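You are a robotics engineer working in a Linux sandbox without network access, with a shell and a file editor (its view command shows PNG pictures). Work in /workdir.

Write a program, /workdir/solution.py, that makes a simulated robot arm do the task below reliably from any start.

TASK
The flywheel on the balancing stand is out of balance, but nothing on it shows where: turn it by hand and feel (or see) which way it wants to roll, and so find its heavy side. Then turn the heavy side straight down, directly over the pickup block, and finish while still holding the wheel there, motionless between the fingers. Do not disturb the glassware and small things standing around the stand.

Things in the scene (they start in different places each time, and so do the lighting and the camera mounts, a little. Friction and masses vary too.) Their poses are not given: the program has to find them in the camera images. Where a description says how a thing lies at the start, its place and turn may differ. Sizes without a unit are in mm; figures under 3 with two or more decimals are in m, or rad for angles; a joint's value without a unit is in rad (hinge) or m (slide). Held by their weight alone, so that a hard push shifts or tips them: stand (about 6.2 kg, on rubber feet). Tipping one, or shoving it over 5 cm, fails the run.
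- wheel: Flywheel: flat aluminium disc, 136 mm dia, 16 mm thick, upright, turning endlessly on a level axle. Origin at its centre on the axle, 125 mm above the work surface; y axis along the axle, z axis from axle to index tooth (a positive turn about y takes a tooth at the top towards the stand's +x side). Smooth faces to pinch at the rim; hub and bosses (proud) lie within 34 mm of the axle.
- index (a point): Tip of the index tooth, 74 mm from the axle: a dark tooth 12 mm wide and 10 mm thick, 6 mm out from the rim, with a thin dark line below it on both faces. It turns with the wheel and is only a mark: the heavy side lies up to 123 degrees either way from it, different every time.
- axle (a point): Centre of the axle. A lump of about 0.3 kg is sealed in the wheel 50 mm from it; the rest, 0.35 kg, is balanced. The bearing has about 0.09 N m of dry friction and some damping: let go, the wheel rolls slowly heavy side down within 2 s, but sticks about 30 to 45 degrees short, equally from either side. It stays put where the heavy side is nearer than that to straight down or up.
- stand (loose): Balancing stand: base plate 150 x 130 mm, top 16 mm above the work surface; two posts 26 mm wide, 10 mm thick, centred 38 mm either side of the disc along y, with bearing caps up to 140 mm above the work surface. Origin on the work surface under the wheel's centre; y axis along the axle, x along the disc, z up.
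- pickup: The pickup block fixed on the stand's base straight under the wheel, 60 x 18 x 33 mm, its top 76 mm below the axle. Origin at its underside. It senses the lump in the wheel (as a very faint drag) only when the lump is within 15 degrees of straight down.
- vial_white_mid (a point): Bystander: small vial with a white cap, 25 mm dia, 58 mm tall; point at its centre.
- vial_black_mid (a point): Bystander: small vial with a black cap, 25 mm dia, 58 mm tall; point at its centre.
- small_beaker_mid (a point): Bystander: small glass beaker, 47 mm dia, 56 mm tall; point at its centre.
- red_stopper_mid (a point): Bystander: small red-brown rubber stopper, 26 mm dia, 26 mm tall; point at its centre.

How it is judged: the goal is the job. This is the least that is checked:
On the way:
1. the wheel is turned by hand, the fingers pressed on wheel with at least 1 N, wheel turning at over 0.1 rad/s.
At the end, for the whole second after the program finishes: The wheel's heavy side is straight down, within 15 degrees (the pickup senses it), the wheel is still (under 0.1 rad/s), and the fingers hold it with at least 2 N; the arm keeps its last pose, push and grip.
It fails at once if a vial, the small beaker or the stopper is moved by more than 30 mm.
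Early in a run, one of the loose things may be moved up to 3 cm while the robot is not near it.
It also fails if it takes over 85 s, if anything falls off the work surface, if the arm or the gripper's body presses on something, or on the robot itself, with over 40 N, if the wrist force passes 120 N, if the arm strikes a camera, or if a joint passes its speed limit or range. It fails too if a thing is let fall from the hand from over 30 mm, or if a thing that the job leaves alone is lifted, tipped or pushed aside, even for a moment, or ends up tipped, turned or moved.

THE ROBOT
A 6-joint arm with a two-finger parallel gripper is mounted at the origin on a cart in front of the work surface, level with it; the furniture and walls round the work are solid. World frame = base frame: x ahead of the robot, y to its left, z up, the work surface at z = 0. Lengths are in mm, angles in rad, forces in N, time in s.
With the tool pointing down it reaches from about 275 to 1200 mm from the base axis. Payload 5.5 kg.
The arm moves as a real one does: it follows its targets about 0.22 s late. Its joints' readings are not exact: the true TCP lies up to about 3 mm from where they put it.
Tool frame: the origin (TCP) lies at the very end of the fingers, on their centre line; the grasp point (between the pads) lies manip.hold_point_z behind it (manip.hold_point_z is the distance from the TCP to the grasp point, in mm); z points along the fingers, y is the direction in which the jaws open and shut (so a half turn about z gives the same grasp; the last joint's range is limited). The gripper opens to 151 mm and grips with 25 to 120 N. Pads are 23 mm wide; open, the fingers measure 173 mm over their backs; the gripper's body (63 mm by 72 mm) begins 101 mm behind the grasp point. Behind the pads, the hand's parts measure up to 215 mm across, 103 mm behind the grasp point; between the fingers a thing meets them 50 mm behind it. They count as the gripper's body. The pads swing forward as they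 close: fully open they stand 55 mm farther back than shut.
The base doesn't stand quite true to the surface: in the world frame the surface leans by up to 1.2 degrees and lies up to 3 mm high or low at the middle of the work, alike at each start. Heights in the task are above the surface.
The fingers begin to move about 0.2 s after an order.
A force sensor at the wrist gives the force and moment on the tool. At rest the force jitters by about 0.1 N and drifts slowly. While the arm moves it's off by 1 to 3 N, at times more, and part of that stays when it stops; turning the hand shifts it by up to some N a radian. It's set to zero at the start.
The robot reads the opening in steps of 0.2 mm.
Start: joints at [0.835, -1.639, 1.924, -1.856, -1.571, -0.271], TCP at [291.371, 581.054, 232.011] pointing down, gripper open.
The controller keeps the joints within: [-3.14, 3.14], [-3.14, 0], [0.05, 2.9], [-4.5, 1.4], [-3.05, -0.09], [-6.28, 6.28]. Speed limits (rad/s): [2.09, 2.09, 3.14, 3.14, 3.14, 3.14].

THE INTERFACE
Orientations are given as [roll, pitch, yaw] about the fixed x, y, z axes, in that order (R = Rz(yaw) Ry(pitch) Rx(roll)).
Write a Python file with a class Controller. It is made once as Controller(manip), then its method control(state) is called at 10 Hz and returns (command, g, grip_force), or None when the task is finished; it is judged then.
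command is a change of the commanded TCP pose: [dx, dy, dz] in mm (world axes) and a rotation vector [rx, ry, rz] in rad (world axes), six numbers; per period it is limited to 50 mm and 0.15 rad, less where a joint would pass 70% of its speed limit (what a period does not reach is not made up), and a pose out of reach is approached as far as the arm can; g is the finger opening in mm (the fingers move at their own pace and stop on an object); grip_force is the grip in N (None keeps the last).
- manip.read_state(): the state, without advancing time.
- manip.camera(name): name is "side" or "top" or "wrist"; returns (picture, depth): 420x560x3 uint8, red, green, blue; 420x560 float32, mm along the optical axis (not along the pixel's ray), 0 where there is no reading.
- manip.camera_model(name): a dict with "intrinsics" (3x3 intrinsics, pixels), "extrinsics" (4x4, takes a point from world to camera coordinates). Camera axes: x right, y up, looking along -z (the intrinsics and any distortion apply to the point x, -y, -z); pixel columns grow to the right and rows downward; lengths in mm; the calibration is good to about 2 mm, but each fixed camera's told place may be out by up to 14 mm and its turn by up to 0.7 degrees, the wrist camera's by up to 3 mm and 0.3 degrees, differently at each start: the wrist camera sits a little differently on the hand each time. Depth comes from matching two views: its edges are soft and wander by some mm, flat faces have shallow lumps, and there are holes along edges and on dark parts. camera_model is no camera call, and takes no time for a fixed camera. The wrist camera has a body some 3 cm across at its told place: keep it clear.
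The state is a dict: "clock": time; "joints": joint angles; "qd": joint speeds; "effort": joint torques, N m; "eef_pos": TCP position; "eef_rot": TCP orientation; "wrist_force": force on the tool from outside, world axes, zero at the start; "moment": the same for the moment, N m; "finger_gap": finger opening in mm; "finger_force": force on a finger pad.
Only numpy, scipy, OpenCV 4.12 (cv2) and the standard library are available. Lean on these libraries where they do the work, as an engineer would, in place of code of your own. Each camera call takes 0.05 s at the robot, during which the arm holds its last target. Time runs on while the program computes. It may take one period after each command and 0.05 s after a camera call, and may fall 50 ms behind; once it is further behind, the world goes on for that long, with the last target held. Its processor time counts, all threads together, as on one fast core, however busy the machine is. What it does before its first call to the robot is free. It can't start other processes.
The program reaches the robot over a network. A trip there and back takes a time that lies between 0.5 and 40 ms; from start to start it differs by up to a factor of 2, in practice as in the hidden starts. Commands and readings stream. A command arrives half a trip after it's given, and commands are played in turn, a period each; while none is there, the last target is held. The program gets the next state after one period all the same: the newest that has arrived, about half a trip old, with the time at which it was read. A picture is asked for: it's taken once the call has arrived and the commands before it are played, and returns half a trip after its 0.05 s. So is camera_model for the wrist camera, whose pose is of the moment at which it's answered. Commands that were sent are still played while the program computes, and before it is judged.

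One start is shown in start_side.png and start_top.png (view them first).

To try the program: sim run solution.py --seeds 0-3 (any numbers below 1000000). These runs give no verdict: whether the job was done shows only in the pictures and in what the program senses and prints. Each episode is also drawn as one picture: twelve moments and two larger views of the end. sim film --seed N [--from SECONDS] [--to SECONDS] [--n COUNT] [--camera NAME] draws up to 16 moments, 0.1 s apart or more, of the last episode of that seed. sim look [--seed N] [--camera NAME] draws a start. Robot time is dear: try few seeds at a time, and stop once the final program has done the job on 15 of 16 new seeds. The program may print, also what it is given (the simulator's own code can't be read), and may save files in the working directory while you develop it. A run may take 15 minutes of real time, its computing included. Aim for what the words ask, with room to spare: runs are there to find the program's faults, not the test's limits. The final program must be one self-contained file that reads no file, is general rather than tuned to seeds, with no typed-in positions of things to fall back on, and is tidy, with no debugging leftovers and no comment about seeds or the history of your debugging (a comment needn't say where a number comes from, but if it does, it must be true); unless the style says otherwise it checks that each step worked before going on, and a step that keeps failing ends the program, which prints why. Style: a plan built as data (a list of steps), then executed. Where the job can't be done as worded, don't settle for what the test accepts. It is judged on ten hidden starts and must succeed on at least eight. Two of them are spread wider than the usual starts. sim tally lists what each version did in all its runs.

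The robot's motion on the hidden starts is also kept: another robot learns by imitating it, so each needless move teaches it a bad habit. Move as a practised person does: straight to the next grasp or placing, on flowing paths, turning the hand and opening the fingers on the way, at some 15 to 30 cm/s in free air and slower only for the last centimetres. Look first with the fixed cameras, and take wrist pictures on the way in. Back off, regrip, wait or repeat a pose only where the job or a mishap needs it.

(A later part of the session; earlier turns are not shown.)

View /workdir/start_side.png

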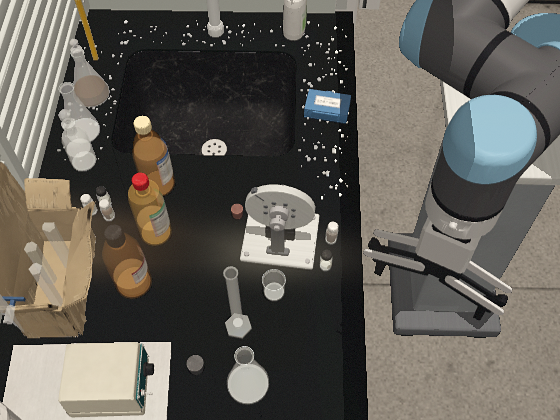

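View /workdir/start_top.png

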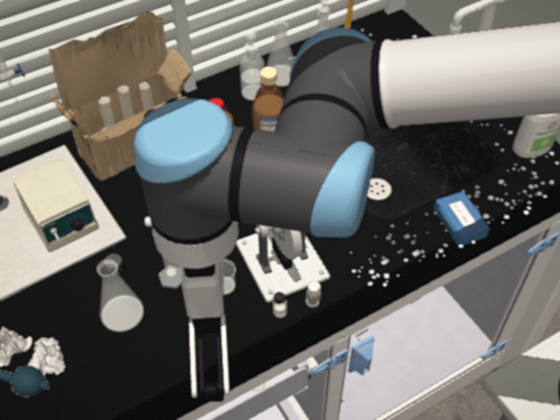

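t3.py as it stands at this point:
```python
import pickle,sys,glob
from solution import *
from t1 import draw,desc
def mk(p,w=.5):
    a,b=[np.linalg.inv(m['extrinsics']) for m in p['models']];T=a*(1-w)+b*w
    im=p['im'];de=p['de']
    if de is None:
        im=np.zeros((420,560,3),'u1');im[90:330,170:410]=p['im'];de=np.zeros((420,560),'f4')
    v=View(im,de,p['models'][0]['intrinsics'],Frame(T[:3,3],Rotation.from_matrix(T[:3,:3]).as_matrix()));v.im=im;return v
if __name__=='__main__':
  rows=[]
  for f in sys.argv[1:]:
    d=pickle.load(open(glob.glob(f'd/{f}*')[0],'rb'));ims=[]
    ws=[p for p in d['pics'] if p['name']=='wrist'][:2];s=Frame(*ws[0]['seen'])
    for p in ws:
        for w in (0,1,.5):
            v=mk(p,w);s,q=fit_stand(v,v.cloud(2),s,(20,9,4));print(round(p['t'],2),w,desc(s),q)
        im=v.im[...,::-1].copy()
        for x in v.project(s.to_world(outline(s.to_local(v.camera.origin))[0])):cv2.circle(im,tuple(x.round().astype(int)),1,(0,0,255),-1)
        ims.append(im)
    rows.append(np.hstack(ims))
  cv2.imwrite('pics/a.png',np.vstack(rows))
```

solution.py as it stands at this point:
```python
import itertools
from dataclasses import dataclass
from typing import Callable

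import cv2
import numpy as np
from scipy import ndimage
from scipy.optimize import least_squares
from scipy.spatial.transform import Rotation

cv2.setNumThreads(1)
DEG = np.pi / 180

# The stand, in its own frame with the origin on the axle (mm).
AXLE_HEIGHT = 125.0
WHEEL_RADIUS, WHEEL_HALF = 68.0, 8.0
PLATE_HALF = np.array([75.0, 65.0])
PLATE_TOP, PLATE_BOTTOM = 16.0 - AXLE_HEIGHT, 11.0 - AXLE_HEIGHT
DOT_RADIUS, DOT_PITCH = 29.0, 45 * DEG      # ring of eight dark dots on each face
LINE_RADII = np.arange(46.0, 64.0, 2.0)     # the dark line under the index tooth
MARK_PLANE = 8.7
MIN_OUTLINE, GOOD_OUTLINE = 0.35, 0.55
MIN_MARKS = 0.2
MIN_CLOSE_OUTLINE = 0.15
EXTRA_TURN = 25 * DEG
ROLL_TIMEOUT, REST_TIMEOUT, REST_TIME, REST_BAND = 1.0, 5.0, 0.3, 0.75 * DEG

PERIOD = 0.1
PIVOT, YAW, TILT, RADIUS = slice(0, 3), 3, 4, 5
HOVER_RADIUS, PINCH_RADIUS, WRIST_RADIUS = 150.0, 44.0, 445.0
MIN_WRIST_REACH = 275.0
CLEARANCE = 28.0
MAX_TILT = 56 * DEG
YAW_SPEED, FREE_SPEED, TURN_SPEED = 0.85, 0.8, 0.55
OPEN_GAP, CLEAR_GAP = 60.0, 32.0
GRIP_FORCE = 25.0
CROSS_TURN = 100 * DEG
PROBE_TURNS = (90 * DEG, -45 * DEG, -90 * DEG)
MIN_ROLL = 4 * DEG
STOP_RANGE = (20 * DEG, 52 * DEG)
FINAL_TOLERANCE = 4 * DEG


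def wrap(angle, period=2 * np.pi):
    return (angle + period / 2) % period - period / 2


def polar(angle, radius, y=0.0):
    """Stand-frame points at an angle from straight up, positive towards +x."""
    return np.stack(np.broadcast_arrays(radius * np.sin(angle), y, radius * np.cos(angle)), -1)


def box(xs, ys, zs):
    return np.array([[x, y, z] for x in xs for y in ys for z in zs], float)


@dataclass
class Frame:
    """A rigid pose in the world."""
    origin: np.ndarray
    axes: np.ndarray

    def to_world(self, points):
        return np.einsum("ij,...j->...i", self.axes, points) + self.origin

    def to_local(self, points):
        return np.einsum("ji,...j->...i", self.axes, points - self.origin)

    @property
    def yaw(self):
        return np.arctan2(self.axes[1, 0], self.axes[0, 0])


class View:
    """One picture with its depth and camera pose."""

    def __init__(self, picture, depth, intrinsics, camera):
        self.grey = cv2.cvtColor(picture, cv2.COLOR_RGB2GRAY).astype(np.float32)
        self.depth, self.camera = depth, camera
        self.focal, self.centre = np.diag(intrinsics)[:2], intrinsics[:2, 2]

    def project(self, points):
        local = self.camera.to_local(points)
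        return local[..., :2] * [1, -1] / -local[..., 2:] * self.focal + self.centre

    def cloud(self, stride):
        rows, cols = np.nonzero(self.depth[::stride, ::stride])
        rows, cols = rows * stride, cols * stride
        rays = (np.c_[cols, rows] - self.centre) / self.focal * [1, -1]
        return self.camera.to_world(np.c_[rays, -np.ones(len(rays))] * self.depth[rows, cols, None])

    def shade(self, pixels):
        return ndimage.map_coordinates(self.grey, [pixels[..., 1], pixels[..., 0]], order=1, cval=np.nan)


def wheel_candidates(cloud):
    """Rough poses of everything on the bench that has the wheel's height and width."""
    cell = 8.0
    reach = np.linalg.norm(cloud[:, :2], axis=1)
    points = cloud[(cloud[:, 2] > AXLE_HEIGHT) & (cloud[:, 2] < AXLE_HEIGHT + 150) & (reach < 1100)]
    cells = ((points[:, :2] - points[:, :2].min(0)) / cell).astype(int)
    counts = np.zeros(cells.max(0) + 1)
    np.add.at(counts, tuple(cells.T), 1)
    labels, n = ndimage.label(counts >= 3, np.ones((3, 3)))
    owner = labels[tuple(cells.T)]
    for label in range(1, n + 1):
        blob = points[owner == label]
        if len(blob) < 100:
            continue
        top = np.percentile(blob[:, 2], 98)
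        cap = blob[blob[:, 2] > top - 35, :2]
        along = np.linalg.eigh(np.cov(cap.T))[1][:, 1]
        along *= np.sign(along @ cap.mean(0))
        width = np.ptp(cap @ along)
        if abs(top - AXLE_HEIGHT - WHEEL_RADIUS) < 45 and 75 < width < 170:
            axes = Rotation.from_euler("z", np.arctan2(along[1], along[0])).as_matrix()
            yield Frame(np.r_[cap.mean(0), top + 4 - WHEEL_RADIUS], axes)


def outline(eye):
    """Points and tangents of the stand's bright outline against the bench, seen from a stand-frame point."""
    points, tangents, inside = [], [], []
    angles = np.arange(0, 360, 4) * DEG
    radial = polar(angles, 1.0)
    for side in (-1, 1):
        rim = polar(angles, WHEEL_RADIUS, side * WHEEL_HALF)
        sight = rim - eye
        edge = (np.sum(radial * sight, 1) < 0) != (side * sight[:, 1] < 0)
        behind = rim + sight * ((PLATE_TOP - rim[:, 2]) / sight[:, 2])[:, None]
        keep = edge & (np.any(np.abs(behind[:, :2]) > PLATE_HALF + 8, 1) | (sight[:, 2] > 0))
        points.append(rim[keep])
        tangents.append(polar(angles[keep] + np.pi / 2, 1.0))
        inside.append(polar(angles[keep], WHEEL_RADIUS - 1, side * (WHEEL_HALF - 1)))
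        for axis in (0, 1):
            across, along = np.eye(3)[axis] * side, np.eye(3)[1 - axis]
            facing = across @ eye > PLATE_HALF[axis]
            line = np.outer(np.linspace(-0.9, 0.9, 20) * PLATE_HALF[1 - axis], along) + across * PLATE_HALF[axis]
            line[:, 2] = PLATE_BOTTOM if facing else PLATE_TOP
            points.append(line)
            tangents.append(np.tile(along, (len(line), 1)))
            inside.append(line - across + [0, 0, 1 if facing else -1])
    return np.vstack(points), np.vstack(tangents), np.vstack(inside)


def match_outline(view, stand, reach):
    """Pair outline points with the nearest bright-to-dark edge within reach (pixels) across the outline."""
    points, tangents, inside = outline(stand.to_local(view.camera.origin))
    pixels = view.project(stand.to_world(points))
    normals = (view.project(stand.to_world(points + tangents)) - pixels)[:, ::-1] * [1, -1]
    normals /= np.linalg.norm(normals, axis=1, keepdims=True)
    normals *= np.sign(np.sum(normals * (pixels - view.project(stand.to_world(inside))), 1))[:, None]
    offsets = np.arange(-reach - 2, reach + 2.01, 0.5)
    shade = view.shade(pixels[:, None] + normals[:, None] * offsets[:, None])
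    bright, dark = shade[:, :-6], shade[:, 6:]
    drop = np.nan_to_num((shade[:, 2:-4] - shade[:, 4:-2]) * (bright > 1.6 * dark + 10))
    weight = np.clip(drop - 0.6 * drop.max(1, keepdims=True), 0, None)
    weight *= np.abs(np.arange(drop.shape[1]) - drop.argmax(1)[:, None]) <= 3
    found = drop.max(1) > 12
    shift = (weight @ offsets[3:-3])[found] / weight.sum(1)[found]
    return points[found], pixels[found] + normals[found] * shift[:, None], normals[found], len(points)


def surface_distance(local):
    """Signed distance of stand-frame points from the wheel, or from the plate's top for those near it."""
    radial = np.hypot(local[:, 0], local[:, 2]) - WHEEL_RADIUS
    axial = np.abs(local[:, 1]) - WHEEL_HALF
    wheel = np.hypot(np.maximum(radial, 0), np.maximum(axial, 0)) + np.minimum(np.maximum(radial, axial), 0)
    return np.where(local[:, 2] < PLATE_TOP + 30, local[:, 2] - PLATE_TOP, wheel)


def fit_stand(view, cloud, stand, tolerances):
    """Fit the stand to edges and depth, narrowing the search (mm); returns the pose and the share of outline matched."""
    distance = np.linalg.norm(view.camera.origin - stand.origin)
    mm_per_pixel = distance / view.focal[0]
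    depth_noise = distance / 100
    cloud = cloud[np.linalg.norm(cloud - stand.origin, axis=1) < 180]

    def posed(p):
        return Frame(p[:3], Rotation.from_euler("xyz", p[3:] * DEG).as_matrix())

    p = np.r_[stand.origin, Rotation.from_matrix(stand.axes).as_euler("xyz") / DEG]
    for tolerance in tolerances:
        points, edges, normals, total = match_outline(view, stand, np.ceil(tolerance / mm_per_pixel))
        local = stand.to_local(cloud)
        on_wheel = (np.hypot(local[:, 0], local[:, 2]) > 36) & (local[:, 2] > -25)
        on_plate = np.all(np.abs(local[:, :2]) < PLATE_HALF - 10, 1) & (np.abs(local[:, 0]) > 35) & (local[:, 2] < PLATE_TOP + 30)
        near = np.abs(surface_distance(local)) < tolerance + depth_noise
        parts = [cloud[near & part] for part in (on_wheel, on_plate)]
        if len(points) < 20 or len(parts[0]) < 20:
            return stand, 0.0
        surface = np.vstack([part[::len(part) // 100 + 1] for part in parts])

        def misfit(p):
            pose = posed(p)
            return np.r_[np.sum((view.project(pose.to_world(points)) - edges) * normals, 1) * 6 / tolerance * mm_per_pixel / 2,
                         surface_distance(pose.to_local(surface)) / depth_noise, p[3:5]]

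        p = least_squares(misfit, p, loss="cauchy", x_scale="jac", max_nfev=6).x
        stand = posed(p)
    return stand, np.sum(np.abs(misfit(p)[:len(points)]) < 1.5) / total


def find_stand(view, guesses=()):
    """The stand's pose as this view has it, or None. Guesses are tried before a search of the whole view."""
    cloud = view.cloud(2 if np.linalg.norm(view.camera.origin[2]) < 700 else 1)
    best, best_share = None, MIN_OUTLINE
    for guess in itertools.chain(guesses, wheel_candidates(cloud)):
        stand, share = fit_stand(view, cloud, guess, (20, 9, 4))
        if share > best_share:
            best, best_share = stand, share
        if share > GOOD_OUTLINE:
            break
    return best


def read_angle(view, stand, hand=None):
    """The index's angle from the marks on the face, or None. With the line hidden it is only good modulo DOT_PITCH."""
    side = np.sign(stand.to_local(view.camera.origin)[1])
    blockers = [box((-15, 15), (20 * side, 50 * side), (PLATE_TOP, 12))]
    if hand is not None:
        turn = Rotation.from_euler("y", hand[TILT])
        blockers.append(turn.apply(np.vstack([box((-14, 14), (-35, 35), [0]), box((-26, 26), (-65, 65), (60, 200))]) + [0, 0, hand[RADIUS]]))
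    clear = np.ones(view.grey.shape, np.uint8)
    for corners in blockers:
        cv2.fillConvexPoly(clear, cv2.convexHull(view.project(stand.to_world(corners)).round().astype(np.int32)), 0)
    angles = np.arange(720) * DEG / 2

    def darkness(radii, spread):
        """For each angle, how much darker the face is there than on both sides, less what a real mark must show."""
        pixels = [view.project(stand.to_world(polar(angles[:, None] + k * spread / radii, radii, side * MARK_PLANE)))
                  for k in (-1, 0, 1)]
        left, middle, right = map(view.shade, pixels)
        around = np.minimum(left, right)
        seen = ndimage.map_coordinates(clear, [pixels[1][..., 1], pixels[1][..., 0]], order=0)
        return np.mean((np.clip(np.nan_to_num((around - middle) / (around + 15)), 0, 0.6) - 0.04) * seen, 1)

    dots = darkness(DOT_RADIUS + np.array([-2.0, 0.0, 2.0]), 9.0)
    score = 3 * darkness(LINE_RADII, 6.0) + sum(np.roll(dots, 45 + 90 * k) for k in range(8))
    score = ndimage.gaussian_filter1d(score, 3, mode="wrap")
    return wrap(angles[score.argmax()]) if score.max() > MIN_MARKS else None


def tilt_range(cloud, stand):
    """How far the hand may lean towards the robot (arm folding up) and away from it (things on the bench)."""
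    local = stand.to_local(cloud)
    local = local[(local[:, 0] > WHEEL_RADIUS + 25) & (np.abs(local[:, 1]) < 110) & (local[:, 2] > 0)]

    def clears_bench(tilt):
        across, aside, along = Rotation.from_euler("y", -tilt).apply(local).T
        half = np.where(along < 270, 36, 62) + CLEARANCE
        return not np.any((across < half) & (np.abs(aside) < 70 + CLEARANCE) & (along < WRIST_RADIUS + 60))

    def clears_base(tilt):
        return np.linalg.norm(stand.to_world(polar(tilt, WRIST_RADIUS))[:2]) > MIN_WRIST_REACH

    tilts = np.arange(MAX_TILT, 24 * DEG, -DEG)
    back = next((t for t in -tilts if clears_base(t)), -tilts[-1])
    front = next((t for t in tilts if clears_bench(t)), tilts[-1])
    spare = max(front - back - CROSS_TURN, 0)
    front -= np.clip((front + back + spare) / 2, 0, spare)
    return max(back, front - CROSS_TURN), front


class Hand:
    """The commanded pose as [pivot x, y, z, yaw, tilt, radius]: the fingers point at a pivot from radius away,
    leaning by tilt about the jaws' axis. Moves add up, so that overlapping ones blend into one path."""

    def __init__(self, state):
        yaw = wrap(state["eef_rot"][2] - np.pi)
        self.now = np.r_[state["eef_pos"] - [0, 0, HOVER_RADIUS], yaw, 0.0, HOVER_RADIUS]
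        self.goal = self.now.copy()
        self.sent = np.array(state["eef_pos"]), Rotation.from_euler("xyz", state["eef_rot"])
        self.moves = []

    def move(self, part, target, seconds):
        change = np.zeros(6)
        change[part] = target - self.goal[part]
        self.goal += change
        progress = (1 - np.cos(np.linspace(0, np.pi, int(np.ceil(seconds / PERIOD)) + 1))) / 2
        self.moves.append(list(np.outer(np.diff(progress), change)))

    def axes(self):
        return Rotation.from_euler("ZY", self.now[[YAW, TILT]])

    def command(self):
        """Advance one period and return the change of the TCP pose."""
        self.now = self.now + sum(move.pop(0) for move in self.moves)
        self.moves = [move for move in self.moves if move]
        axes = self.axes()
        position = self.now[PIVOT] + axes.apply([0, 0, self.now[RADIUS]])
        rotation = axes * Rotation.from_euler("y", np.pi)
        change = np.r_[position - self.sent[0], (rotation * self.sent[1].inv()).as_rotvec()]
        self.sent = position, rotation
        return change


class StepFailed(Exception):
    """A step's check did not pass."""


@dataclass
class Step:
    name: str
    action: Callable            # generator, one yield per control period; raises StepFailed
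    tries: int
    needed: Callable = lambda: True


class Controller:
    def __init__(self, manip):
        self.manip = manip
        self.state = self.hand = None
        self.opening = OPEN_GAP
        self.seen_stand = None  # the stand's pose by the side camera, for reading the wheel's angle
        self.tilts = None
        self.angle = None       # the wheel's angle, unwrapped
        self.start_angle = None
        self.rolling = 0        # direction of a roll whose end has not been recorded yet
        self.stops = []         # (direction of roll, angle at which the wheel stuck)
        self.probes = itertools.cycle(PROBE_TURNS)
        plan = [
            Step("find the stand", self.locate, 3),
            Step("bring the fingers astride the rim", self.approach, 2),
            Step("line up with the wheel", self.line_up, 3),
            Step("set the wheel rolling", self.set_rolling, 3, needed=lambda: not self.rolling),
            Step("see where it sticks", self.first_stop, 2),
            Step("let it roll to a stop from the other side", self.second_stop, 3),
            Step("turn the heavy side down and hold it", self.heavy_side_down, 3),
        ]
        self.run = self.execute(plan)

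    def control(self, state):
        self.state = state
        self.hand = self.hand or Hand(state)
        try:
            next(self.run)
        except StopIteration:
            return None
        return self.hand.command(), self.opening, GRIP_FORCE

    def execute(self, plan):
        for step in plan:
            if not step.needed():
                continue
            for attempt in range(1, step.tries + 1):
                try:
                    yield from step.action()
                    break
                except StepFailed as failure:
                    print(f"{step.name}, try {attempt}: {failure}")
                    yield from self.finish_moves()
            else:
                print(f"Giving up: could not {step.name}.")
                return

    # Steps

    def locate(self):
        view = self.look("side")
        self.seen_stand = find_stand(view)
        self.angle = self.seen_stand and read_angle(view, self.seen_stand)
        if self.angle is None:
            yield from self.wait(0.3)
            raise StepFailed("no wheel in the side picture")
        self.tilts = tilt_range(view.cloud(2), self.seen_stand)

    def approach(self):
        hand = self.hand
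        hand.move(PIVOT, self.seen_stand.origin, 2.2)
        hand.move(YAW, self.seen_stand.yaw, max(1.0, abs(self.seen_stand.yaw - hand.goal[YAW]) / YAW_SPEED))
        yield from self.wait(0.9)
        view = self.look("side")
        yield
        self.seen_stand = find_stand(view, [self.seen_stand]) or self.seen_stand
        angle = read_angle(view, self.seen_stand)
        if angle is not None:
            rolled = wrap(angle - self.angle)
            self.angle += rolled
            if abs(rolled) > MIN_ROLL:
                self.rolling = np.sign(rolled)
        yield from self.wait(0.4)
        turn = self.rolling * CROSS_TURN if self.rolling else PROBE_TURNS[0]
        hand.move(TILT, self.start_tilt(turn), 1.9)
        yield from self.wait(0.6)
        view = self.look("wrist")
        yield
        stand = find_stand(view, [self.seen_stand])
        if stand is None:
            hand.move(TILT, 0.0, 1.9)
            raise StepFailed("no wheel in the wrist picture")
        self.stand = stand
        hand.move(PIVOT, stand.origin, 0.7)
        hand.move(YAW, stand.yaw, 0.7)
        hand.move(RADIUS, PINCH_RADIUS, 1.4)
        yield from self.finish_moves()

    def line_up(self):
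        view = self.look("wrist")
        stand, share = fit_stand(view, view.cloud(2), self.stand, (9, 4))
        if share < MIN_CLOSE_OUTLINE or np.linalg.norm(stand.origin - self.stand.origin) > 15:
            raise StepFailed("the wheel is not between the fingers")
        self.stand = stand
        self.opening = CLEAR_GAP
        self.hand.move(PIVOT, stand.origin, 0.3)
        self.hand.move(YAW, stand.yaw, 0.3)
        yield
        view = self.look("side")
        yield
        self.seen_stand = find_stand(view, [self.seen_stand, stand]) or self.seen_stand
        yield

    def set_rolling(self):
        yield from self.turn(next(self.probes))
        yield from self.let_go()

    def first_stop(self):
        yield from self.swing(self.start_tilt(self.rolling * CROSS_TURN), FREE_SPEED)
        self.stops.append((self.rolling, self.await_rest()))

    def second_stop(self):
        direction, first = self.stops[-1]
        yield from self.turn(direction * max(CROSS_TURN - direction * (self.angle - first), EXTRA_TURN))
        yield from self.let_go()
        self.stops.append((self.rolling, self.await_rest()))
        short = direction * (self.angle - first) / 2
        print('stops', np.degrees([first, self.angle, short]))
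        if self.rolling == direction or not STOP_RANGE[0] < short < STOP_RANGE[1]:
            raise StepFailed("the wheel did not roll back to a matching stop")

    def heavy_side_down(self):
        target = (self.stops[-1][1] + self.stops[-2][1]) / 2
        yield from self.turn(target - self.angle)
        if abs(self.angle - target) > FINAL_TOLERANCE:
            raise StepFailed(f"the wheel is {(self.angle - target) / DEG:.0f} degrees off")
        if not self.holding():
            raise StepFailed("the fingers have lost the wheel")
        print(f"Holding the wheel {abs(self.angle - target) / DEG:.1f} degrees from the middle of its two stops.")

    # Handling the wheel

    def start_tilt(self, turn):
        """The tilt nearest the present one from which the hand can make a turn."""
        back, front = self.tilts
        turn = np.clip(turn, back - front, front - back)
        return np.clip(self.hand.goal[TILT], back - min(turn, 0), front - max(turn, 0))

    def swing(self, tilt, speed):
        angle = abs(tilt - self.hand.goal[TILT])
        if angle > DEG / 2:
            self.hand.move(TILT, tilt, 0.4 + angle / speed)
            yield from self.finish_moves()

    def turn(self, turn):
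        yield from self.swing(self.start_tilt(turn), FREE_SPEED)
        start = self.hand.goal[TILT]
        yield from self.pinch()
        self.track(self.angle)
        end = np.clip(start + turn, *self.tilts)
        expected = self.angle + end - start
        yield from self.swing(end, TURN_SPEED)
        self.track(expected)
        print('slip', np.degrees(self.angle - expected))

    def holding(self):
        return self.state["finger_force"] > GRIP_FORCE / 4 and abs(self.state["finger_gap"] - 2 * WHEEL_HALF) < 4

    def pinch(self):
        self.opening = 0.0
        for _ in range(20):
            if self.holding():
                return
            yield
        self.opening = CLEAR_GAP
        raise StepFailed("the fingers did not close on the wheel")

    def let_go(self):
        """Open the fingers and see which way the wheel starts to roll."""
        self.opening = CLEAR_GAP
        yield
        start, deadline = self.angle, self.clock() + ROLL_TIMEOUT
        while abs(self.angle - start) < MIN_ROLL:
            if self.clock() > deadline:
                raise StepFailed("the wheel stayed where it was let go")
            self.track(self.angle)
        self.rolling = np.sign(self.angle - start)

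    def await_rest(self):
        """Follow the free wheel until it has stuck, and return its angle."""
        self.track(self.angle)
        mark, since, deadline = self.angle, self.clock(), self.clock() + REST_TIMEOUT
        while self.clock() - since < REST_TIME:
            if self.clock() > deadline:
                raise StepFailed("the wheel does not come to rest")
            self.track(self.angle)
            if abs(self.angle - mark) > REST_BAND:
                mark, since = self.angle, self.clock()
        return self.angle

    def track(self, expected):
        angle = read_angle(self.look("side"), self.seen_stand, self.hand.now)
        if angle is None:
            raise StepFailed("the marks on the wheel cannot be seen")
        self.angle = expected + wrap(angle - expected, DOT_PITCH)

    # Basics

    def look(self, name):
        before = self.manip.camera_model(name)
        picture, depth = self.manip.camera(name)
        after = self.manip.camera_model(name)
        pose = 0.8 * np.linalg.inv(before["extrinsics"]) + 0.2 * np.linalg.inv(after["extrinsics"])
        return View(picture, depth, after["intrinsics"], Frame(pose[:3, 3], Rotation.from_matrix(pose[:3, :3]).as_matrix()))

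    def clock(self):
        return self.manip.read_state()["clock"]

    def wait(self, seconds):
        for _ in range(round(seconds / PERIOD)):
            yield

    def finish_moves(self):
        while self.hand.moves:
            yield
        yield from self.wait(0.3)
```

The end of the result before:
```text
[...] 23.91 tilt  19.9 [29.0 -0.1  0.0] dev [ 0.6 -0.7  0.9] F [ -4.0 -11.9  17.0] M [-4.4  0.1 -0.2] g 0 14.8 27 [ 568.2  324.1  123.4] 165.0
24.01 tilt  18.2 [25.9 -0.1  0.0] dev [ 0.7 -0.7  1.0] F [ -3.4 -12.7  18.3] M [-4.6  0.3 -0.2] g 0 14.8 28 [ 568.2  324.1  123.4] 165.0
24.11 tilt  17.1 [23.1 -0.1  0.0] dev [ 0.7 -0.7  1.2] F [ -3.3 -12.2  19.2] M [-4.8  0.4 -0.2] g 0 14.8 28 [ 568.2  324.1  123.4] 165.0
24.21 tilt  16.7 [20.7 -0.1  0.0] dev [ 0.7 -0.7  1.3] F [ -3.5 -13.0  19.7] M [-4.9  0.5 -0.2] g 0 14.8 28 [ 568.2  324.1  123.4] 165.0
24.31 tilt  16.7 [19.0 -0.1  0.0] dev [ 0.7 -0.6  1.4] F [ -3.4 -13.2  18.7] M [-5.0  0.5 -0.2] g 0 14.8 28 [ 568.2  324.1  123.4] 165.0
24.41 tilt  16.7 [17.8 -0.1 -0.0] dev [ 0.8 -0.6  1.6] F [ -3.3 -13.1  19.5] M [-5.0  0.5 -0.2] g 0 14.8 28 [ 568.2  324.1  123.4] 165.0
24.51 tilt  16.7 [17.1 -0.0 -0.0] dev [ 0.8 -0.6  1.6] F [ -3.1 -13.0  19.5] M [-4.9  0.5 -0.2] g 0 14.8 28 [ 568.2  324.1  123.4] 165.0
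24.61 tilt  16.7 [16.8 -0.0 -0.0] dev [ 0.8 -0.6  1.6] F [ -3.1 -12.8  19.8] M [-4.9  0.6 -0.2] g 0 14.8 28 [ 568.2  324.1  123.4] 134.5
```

```bash
cd /workdir; cat > t5.py <<'E'
from t3 import *
np.set_printoptions(precision=2,suppress=True,linewidth=160)
d=pickle.load(open(glob.glob(f'd/{sys.argv[1]}*')[0],'rb'))
ims=[]
for p in d['pics'][:8]:
    if p['de'] is None: continue
    v=mk(p,.2);g=[Frame(*p['seen'])] if p['seen'] else [];cl=v.cloud(2 if p['name']=='wrist' else 1)
    for k,c in enumerate(g+list(wheel_candidates(cl))):
        s,q=fit_stand(v,cl,c,(20,9,4));print(p['name'],round(p['t'],2),desc(c),desc(s),q)
        if k==0: ims.append(draw(v,s,55 if p['name']=='side' else 150,600))
while len(ims)%3:ims.append(ims[0]*0)
cv2.imwrite('pics/a.png',np.vstack([np.hstack(ims[i:i+3]) for i in range(0,len(ims),3)]))
E
python3 t5.py r16419
```

View /workdir/pics/a.png

```text
side 0.0 [578.88 343.21 125.09   0.     0.   -14.45] [581.47 340.09 122.84   0.51  -0.82 -13.51] 0.8320610687022901
side 0.0 [1008.65  350.99  134.09    0.      0.     29.17] [1015.41  361.15  151.46   -0.41    9.48   11.71] 0.14184397163120568
side 1.02 [581.47 340.09 122.84   0.51  -0.82 -13.51] [581.26 340.7  123.91   0.47  -0.87 -13.55] 0.8244274809160306
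side 1.02 [579.56 342.03 124.06   0.     0.   -14.79] [581.22 340.96 124.29   0.45  -0.89 -13.54] 0.8244274809160306
wrist 2.18 [581.26 340.7  123.91   0.47  -0.87 -13.55] [569.57 330.68 122.12   0.09  -0.52  -5.24] 0.2636363636363636
wrist 2.18 [883.23 498.26  85.08   0.     0.    96.73] [887.74 462.98 112.93   0.51  -3.37  85.64] 0.0
side 5.46 [581.26 340.7  123.91   0.47  -0.87 -13.55] [581.32 340.65 123.42   0.36  -0.9  -13.46] 0.7938931297709924
wrist 6.62 [581.32 340.65 123.42   0.36  -0.9  -13.46] [567.24 324.65 122.15   0.39  -0.27 -14.04] 0.8532110091743119
wrist 6.62 [883.04 504.91  85.49   0.     0.    95.15] [883.04 504.91  85.49   0.     0.    95.15] 0.0
wrist 8.49 [581.32 340.65 123.42   0.36  -0.9  -13.46] [568.22 324.19 123.52   0.57   0.25 -13.63] 0.5531914893617021
wrist 8.49 [1055.71 -278.98  157.5     0.      0.    -99.2 ] [1054.9  -276.63  148.72   -0.38   -1.66  -89.47] 0.0
```

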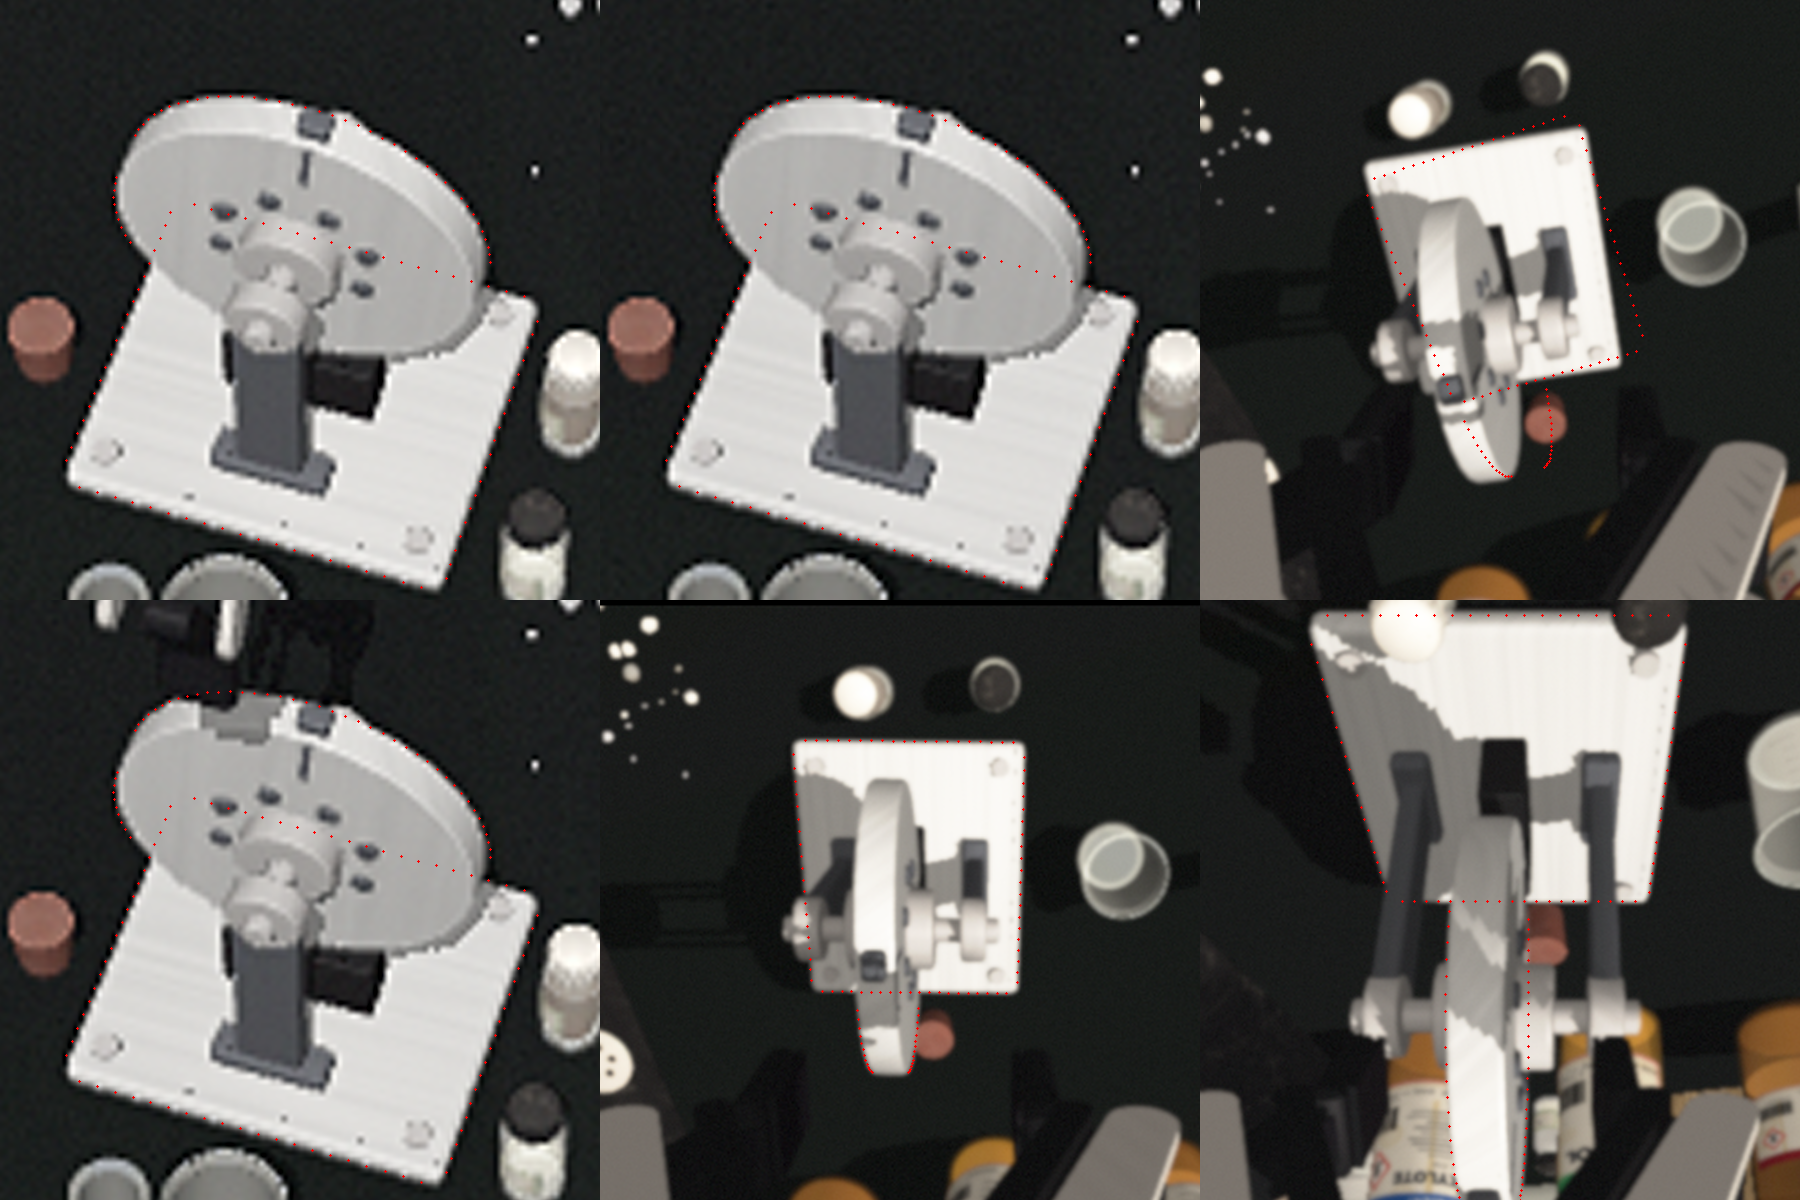

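```bash
cd /workdir; python3 - <<'E'
s=open('solution.py').read()
a=s.index("def find_stand(");b=s.index("def tilt_range(")
s=s[:a]+'''def find_stand(view, cloud, guesses):
    """The best fit of the stand from a series of rough poses, or None."""
    best, best_share = None, MIN_OUTLINE
    for guess in guesses:
        stand, share = fit_stand(view, cloud, guess, (20, 9, 4))
        if share > best_share:
            best, best_share = stand, share
        if share > GOOD_OUTLINE:
            break
    return best


class Dial:
    """Reads the wheel's angle from the line and the dots on the face that the side camera sees."""

    def __init__(self, view, stand):
        self.stand = stand
        self.side = np.sign(stand.to_local(view.camera.origin)[1])
        self.shift = np.zeros(3)
        dot_angles, dot_radii = np.meshgrid((np.arange(8) + 0.5) * DOT_PITCH, DOT_RADIUS + np.array([-1.5, 1.5]))
        self.angles = np.r_[dot_angles.ravel(), np.zeros_like(LINE_RADII)]
        self.radii = np.r_[dot_radii.ravel(), LINE_RADII]
        self.weights = np.where(self.radii < LINE_RADII[0], 1 / 2, 3 / len(LINE_RADII))

    def clear_pixels(self, view, hand):
        """Mask of the picture that neither the near post nor the hand covers."""
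        blockers = [box((-15, 15), (20 * self.side, 50 * self.side), (PLATE_TOP, 12))]
        if hand is not None:
            fingers = np.vstack([box((-14, 14), (-35, 35), [0]), box((-26, 26), (-65, 65), (60, 200))])
            blockers.append(Rotation.from_euler("y", hand[TILT]).apply(fingers + [0, 0, hand[RADIUS]]))
        clear = np.ones(view.grey.shape, np.float32)
        for corners in blockers:
            pixels = view.project(self.stand.to_world(corners)).round().astype(np.int32)
            cv2.fillConvexPoly(clear, cv2.convexHull(pixels), 0)
        return clear

    def score(self, view, clear, angles, shift):
        """For each wheel angle, how much darker the marks' places are than the face on both sides of them."""
        turned = np.asarray(angles)[..., None] + self.angles
        pixels = [view.project(self.stand.to_world(polar(turned + step / self.radii, self.radii, self.side * MARK_PLANE) + shift))
                  for step in (-8.0, 0.0, 8.0)]
        left, middle, right = (sample(view.grey, p) for p in pixels)
        around = np.minimum(left, right)
        darkness = np.clip((around - middle) / (around + 15), 0, 0.6)
        return np.nansum((darkness - 0.04) * sample(clear, pixels[1]) * self.weights, -1)

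    def read(self, view, hand=None):
        """The index's angle, or None. While the line is hidden it is only good modulo DOT_PITCH."""
        angles = np.arange(360) * DEG
        score = self.score(view, self.clear_pixels(view, hand), angles, self.shift)
        score = ndimage.gaussian_filter1d(score, 1.5, mode="wrap")
        best = score.argmax()
        before, peak, after = score.take([best - 1, best, best + 1], mode="wrap")
        if peak < MIN_MARKS:
            return None
        return wrap(angles[best] + DEG * (after - before) / (2 * (2 * peak - before - after)))

    def centre(self, view, angle):
        """Take out what is left of the fit's error by centring on the marks, in a view free of the hand."""
        clear = self.clear_pixels(view, None)
        spread = np.arange(-3, 4)

        def cost(p):
            return p[1:] @ p[1:] / 200 - self.score(view, clear, angle + (p[0] + spread) * DEG, [p[1], 0, p[2]]).mean()

        simplex = np.vstack([np.zeros(3), np.eye(3)])
        p = minimize(cost, simplex[0], method="Nelder-Mead", options={"initial_simplex": simplex, "maxfev": 50}).x
        self.shift = np.array([p[1], 0, p[2]])


'''+s[b:]
s=s.replace("import least_squares","import least_squares, minimize")
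s=s.replace('''
    def shade(self, pixels):
        return ndimage.map_coordinates(self.grey, [pixels[..., 1], pixels[..., 0]], order=1, cval=np.nan)
''','')
s=s.replace("view.shade(pixels[:, None]","sample(view.grey, pixels[:, None]")
s=s.replace('''@dataclass
class Frame''','''def sample(image, pixels):
    return ndimage.map_coordinates(image, [pixels[..., 1], pixels[..., 0]], order=1, cval=np.nan)


@dataclass
class Frame''')
s=s.replace('''    def cloud(self, stride):
        rows, cols = np.nonzero(self.depth[::stride, ::stride])''','''    def cloud(self, stride, beyond=0.0):
        rows, cols = np.nonzero(self.depth[::stride, ::stride] > beyond)''')
open('solution.py','w').write(s)
E
cat > t6.py <<'E'
from t3 import *
import time
np.set_printoptions(precision=2,suppress=True,linewidth=160)
d=pickle.load(open(glob.glob(f'd/{sys.argv[1]}*')[0],'rb'))
P=d['pics'];v=mk(P[1]);cl=v.cloud(1);s=find_stand(v,cl,wheel_candidates(cl));D0=Dial(v,s);D=Dial(v,s);t=time.process_time();a=D.read(v);print(time.process_time()-t);D.centre(v,a);print(D.shift,time.process_time()-t)
ims=[];last=None
for p in P:
    v=mk(p,.2)
    if p['name']=='wrist':
        cl=v.cloud(2,270)
        for c in wheel_candidates(cl): print('wrist',desc(c),desc(fit_stand(v,cl,c,(20,9,4))[0]))
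        continue
    a=D.read(v,p['hand']);print(round(p['t'],1),round(p['hand'][4]/DEG,1),round(D0.read(v,p['hand'])/DEG,1),round(a/DEG,1), D.score(v,D.clear_pixels(v,p['hand']),a,D.shift).round(2))
    if last is None or abs(wrap(a-last))>20*DEG:
        last=a;fx,fz=np.meshgrid(np.arange(-80,80,.4),np.arange(80,-80,-.4));px=v.project(s.to_world(np.stack([fx,fx*0+8.7,fz],-1)+D.shift))
        f=cv2.cvtColor(sample(v.grey,px).astype('u1'),cv2.COLOR_GRAY2BGR);f[sample(D.clear_pixels(v,p['hand']),px)<.5,0]=160
        for q in polar(a+D.angles,D.radii):cv2.circle(f,(int(200+q[0]/.4),int(200-q[2]/.4)),1,(0,0,255),-1)
        ims.append(f)
while len(ims)%4:ims.append(ims[0]*0)
cv2.imwrite('pics/a.png',np.vstack([np.hstack(ims[i:i+4]) for i in range(0,len(ims),4)]))
E
python3 t6.py r16419
```

View /workdir/pics/a.png

```text
0.01001187399999992
[-0.01  0.    0.44] 0.04995539199999999
0.0 0.0 -4.9 -4.9 3.87
1.0 0.0 -4.9 -4.9 3.9
wrist [557.3  328.26 131.15   0.     0.   -12.2 ] [568.04 323.13 122.2    0.47  -0.16 -13.68]
wrist [883.23 498.26  85.08   0.     0.    96.73] [887.74 462.98 112.93   0.51  -3.37  85.64]
5.5 -0.0 -4.9 -4.9 3.92
wrist [557.53 328.31 131.48   0.     0.   -13.67] [567.3  324.63 122.16   0.4   -0.25 -14.06]
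wrist [883.04 504.91  85.49   0.     0.    95.15] [883.04 504.91  85.49   0.     0.    95.15]
wrist [1055.78 -279.25  157.5     0.      0.    -99.53] [1054.02 -282.42  148.1    -0.31   -2.52  -88.66]
8.7 -40.0 -4.8 -4.7 2.8
9.3 -40.0 -4.4 -4.4 2.71
13.0 50.0 40.9 40.8 2.58
13.1 50.0 41.1 41.1 2.53
13.1 50.0 41.1 41.1 2.54
13.1 50.0 41.1 41.1 2.54
13.1 50.0 44.2 44.2 2.66
16.3 -50.0 144.3 144.6 2.76
16.3 -50.0 144.3 144.6 2.78
16.3 -50.0 144.3 144.6 2.77
16.3 -50.0 144.3 144.6 2.77
16.3 -50.0 144.3 144.6 2.77
16.3 -50.0 144.3 144.6 2.77
16.3 -50.0 144.3 144.6 2.75
17.1 -50.0 144.7 145.0 2.6
21.0 50.0 -112.4 -112.7 3.13
21.2 50.0 -112.3 -112.7 3.17
21.2 50.0 -112.3 -112.7 3.19
21.2 50.0 -112.3 -112.6 3.19
21.2 50.0 -114.6 -114.9 3.21
21.2 50.0 -118.4 -118.8 3.28
21.2 50.0 -123.4 -123.7 3.54
21.2 50.0 -127.1 -127.3 3.79
21.2 50.0 -130.9 -131.1 3.77
21.2 50.0 -133.9 -134.0 3.59
21.2 50.0 -137.2 -137.4 3.45
21.2 50.0 -139.5 -139.7 3.58
21.2 50.0 -141.4 -141.7 3.65
21.2 50.0 -143.3 -143.5 3.43
21.2 50.0 -144.5 -144.7 3.65
21.2 50.0 -145.8 -145.9 3.43
21.2 50.0 -146.7 -146.8 3.63
21.2 50.0 -147.2 -147.4 3.6
21.2 50.0 -147.7 -147.9 3.5
21.2 50.0 -148.2 -148.3 3.51
21.2 50.0 -148.4 -148.6 3.48
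21.2 50.0 -148.8 -149.0 3.48
21.2 50.0 -149.0 -149.2 3.46
21.2 50.0 -149.2 -149.4 3.51
21.2 50.0 -149.4 -149.6 3.53
21.2 50.0 -149.5 -149.7 3.51
21.2 50.0 -149.5 -149.7 3.54
21.2 50.0 -149.5 -149.7 3.53
21.2 50.0 -149.6 -149.8 3.51
21.2 50.0 -149.6 -149.8 3.51
21.2 50.0 -149.7 -149.9 3.53
24.6 16.7 43.0 42.5 1.69
```

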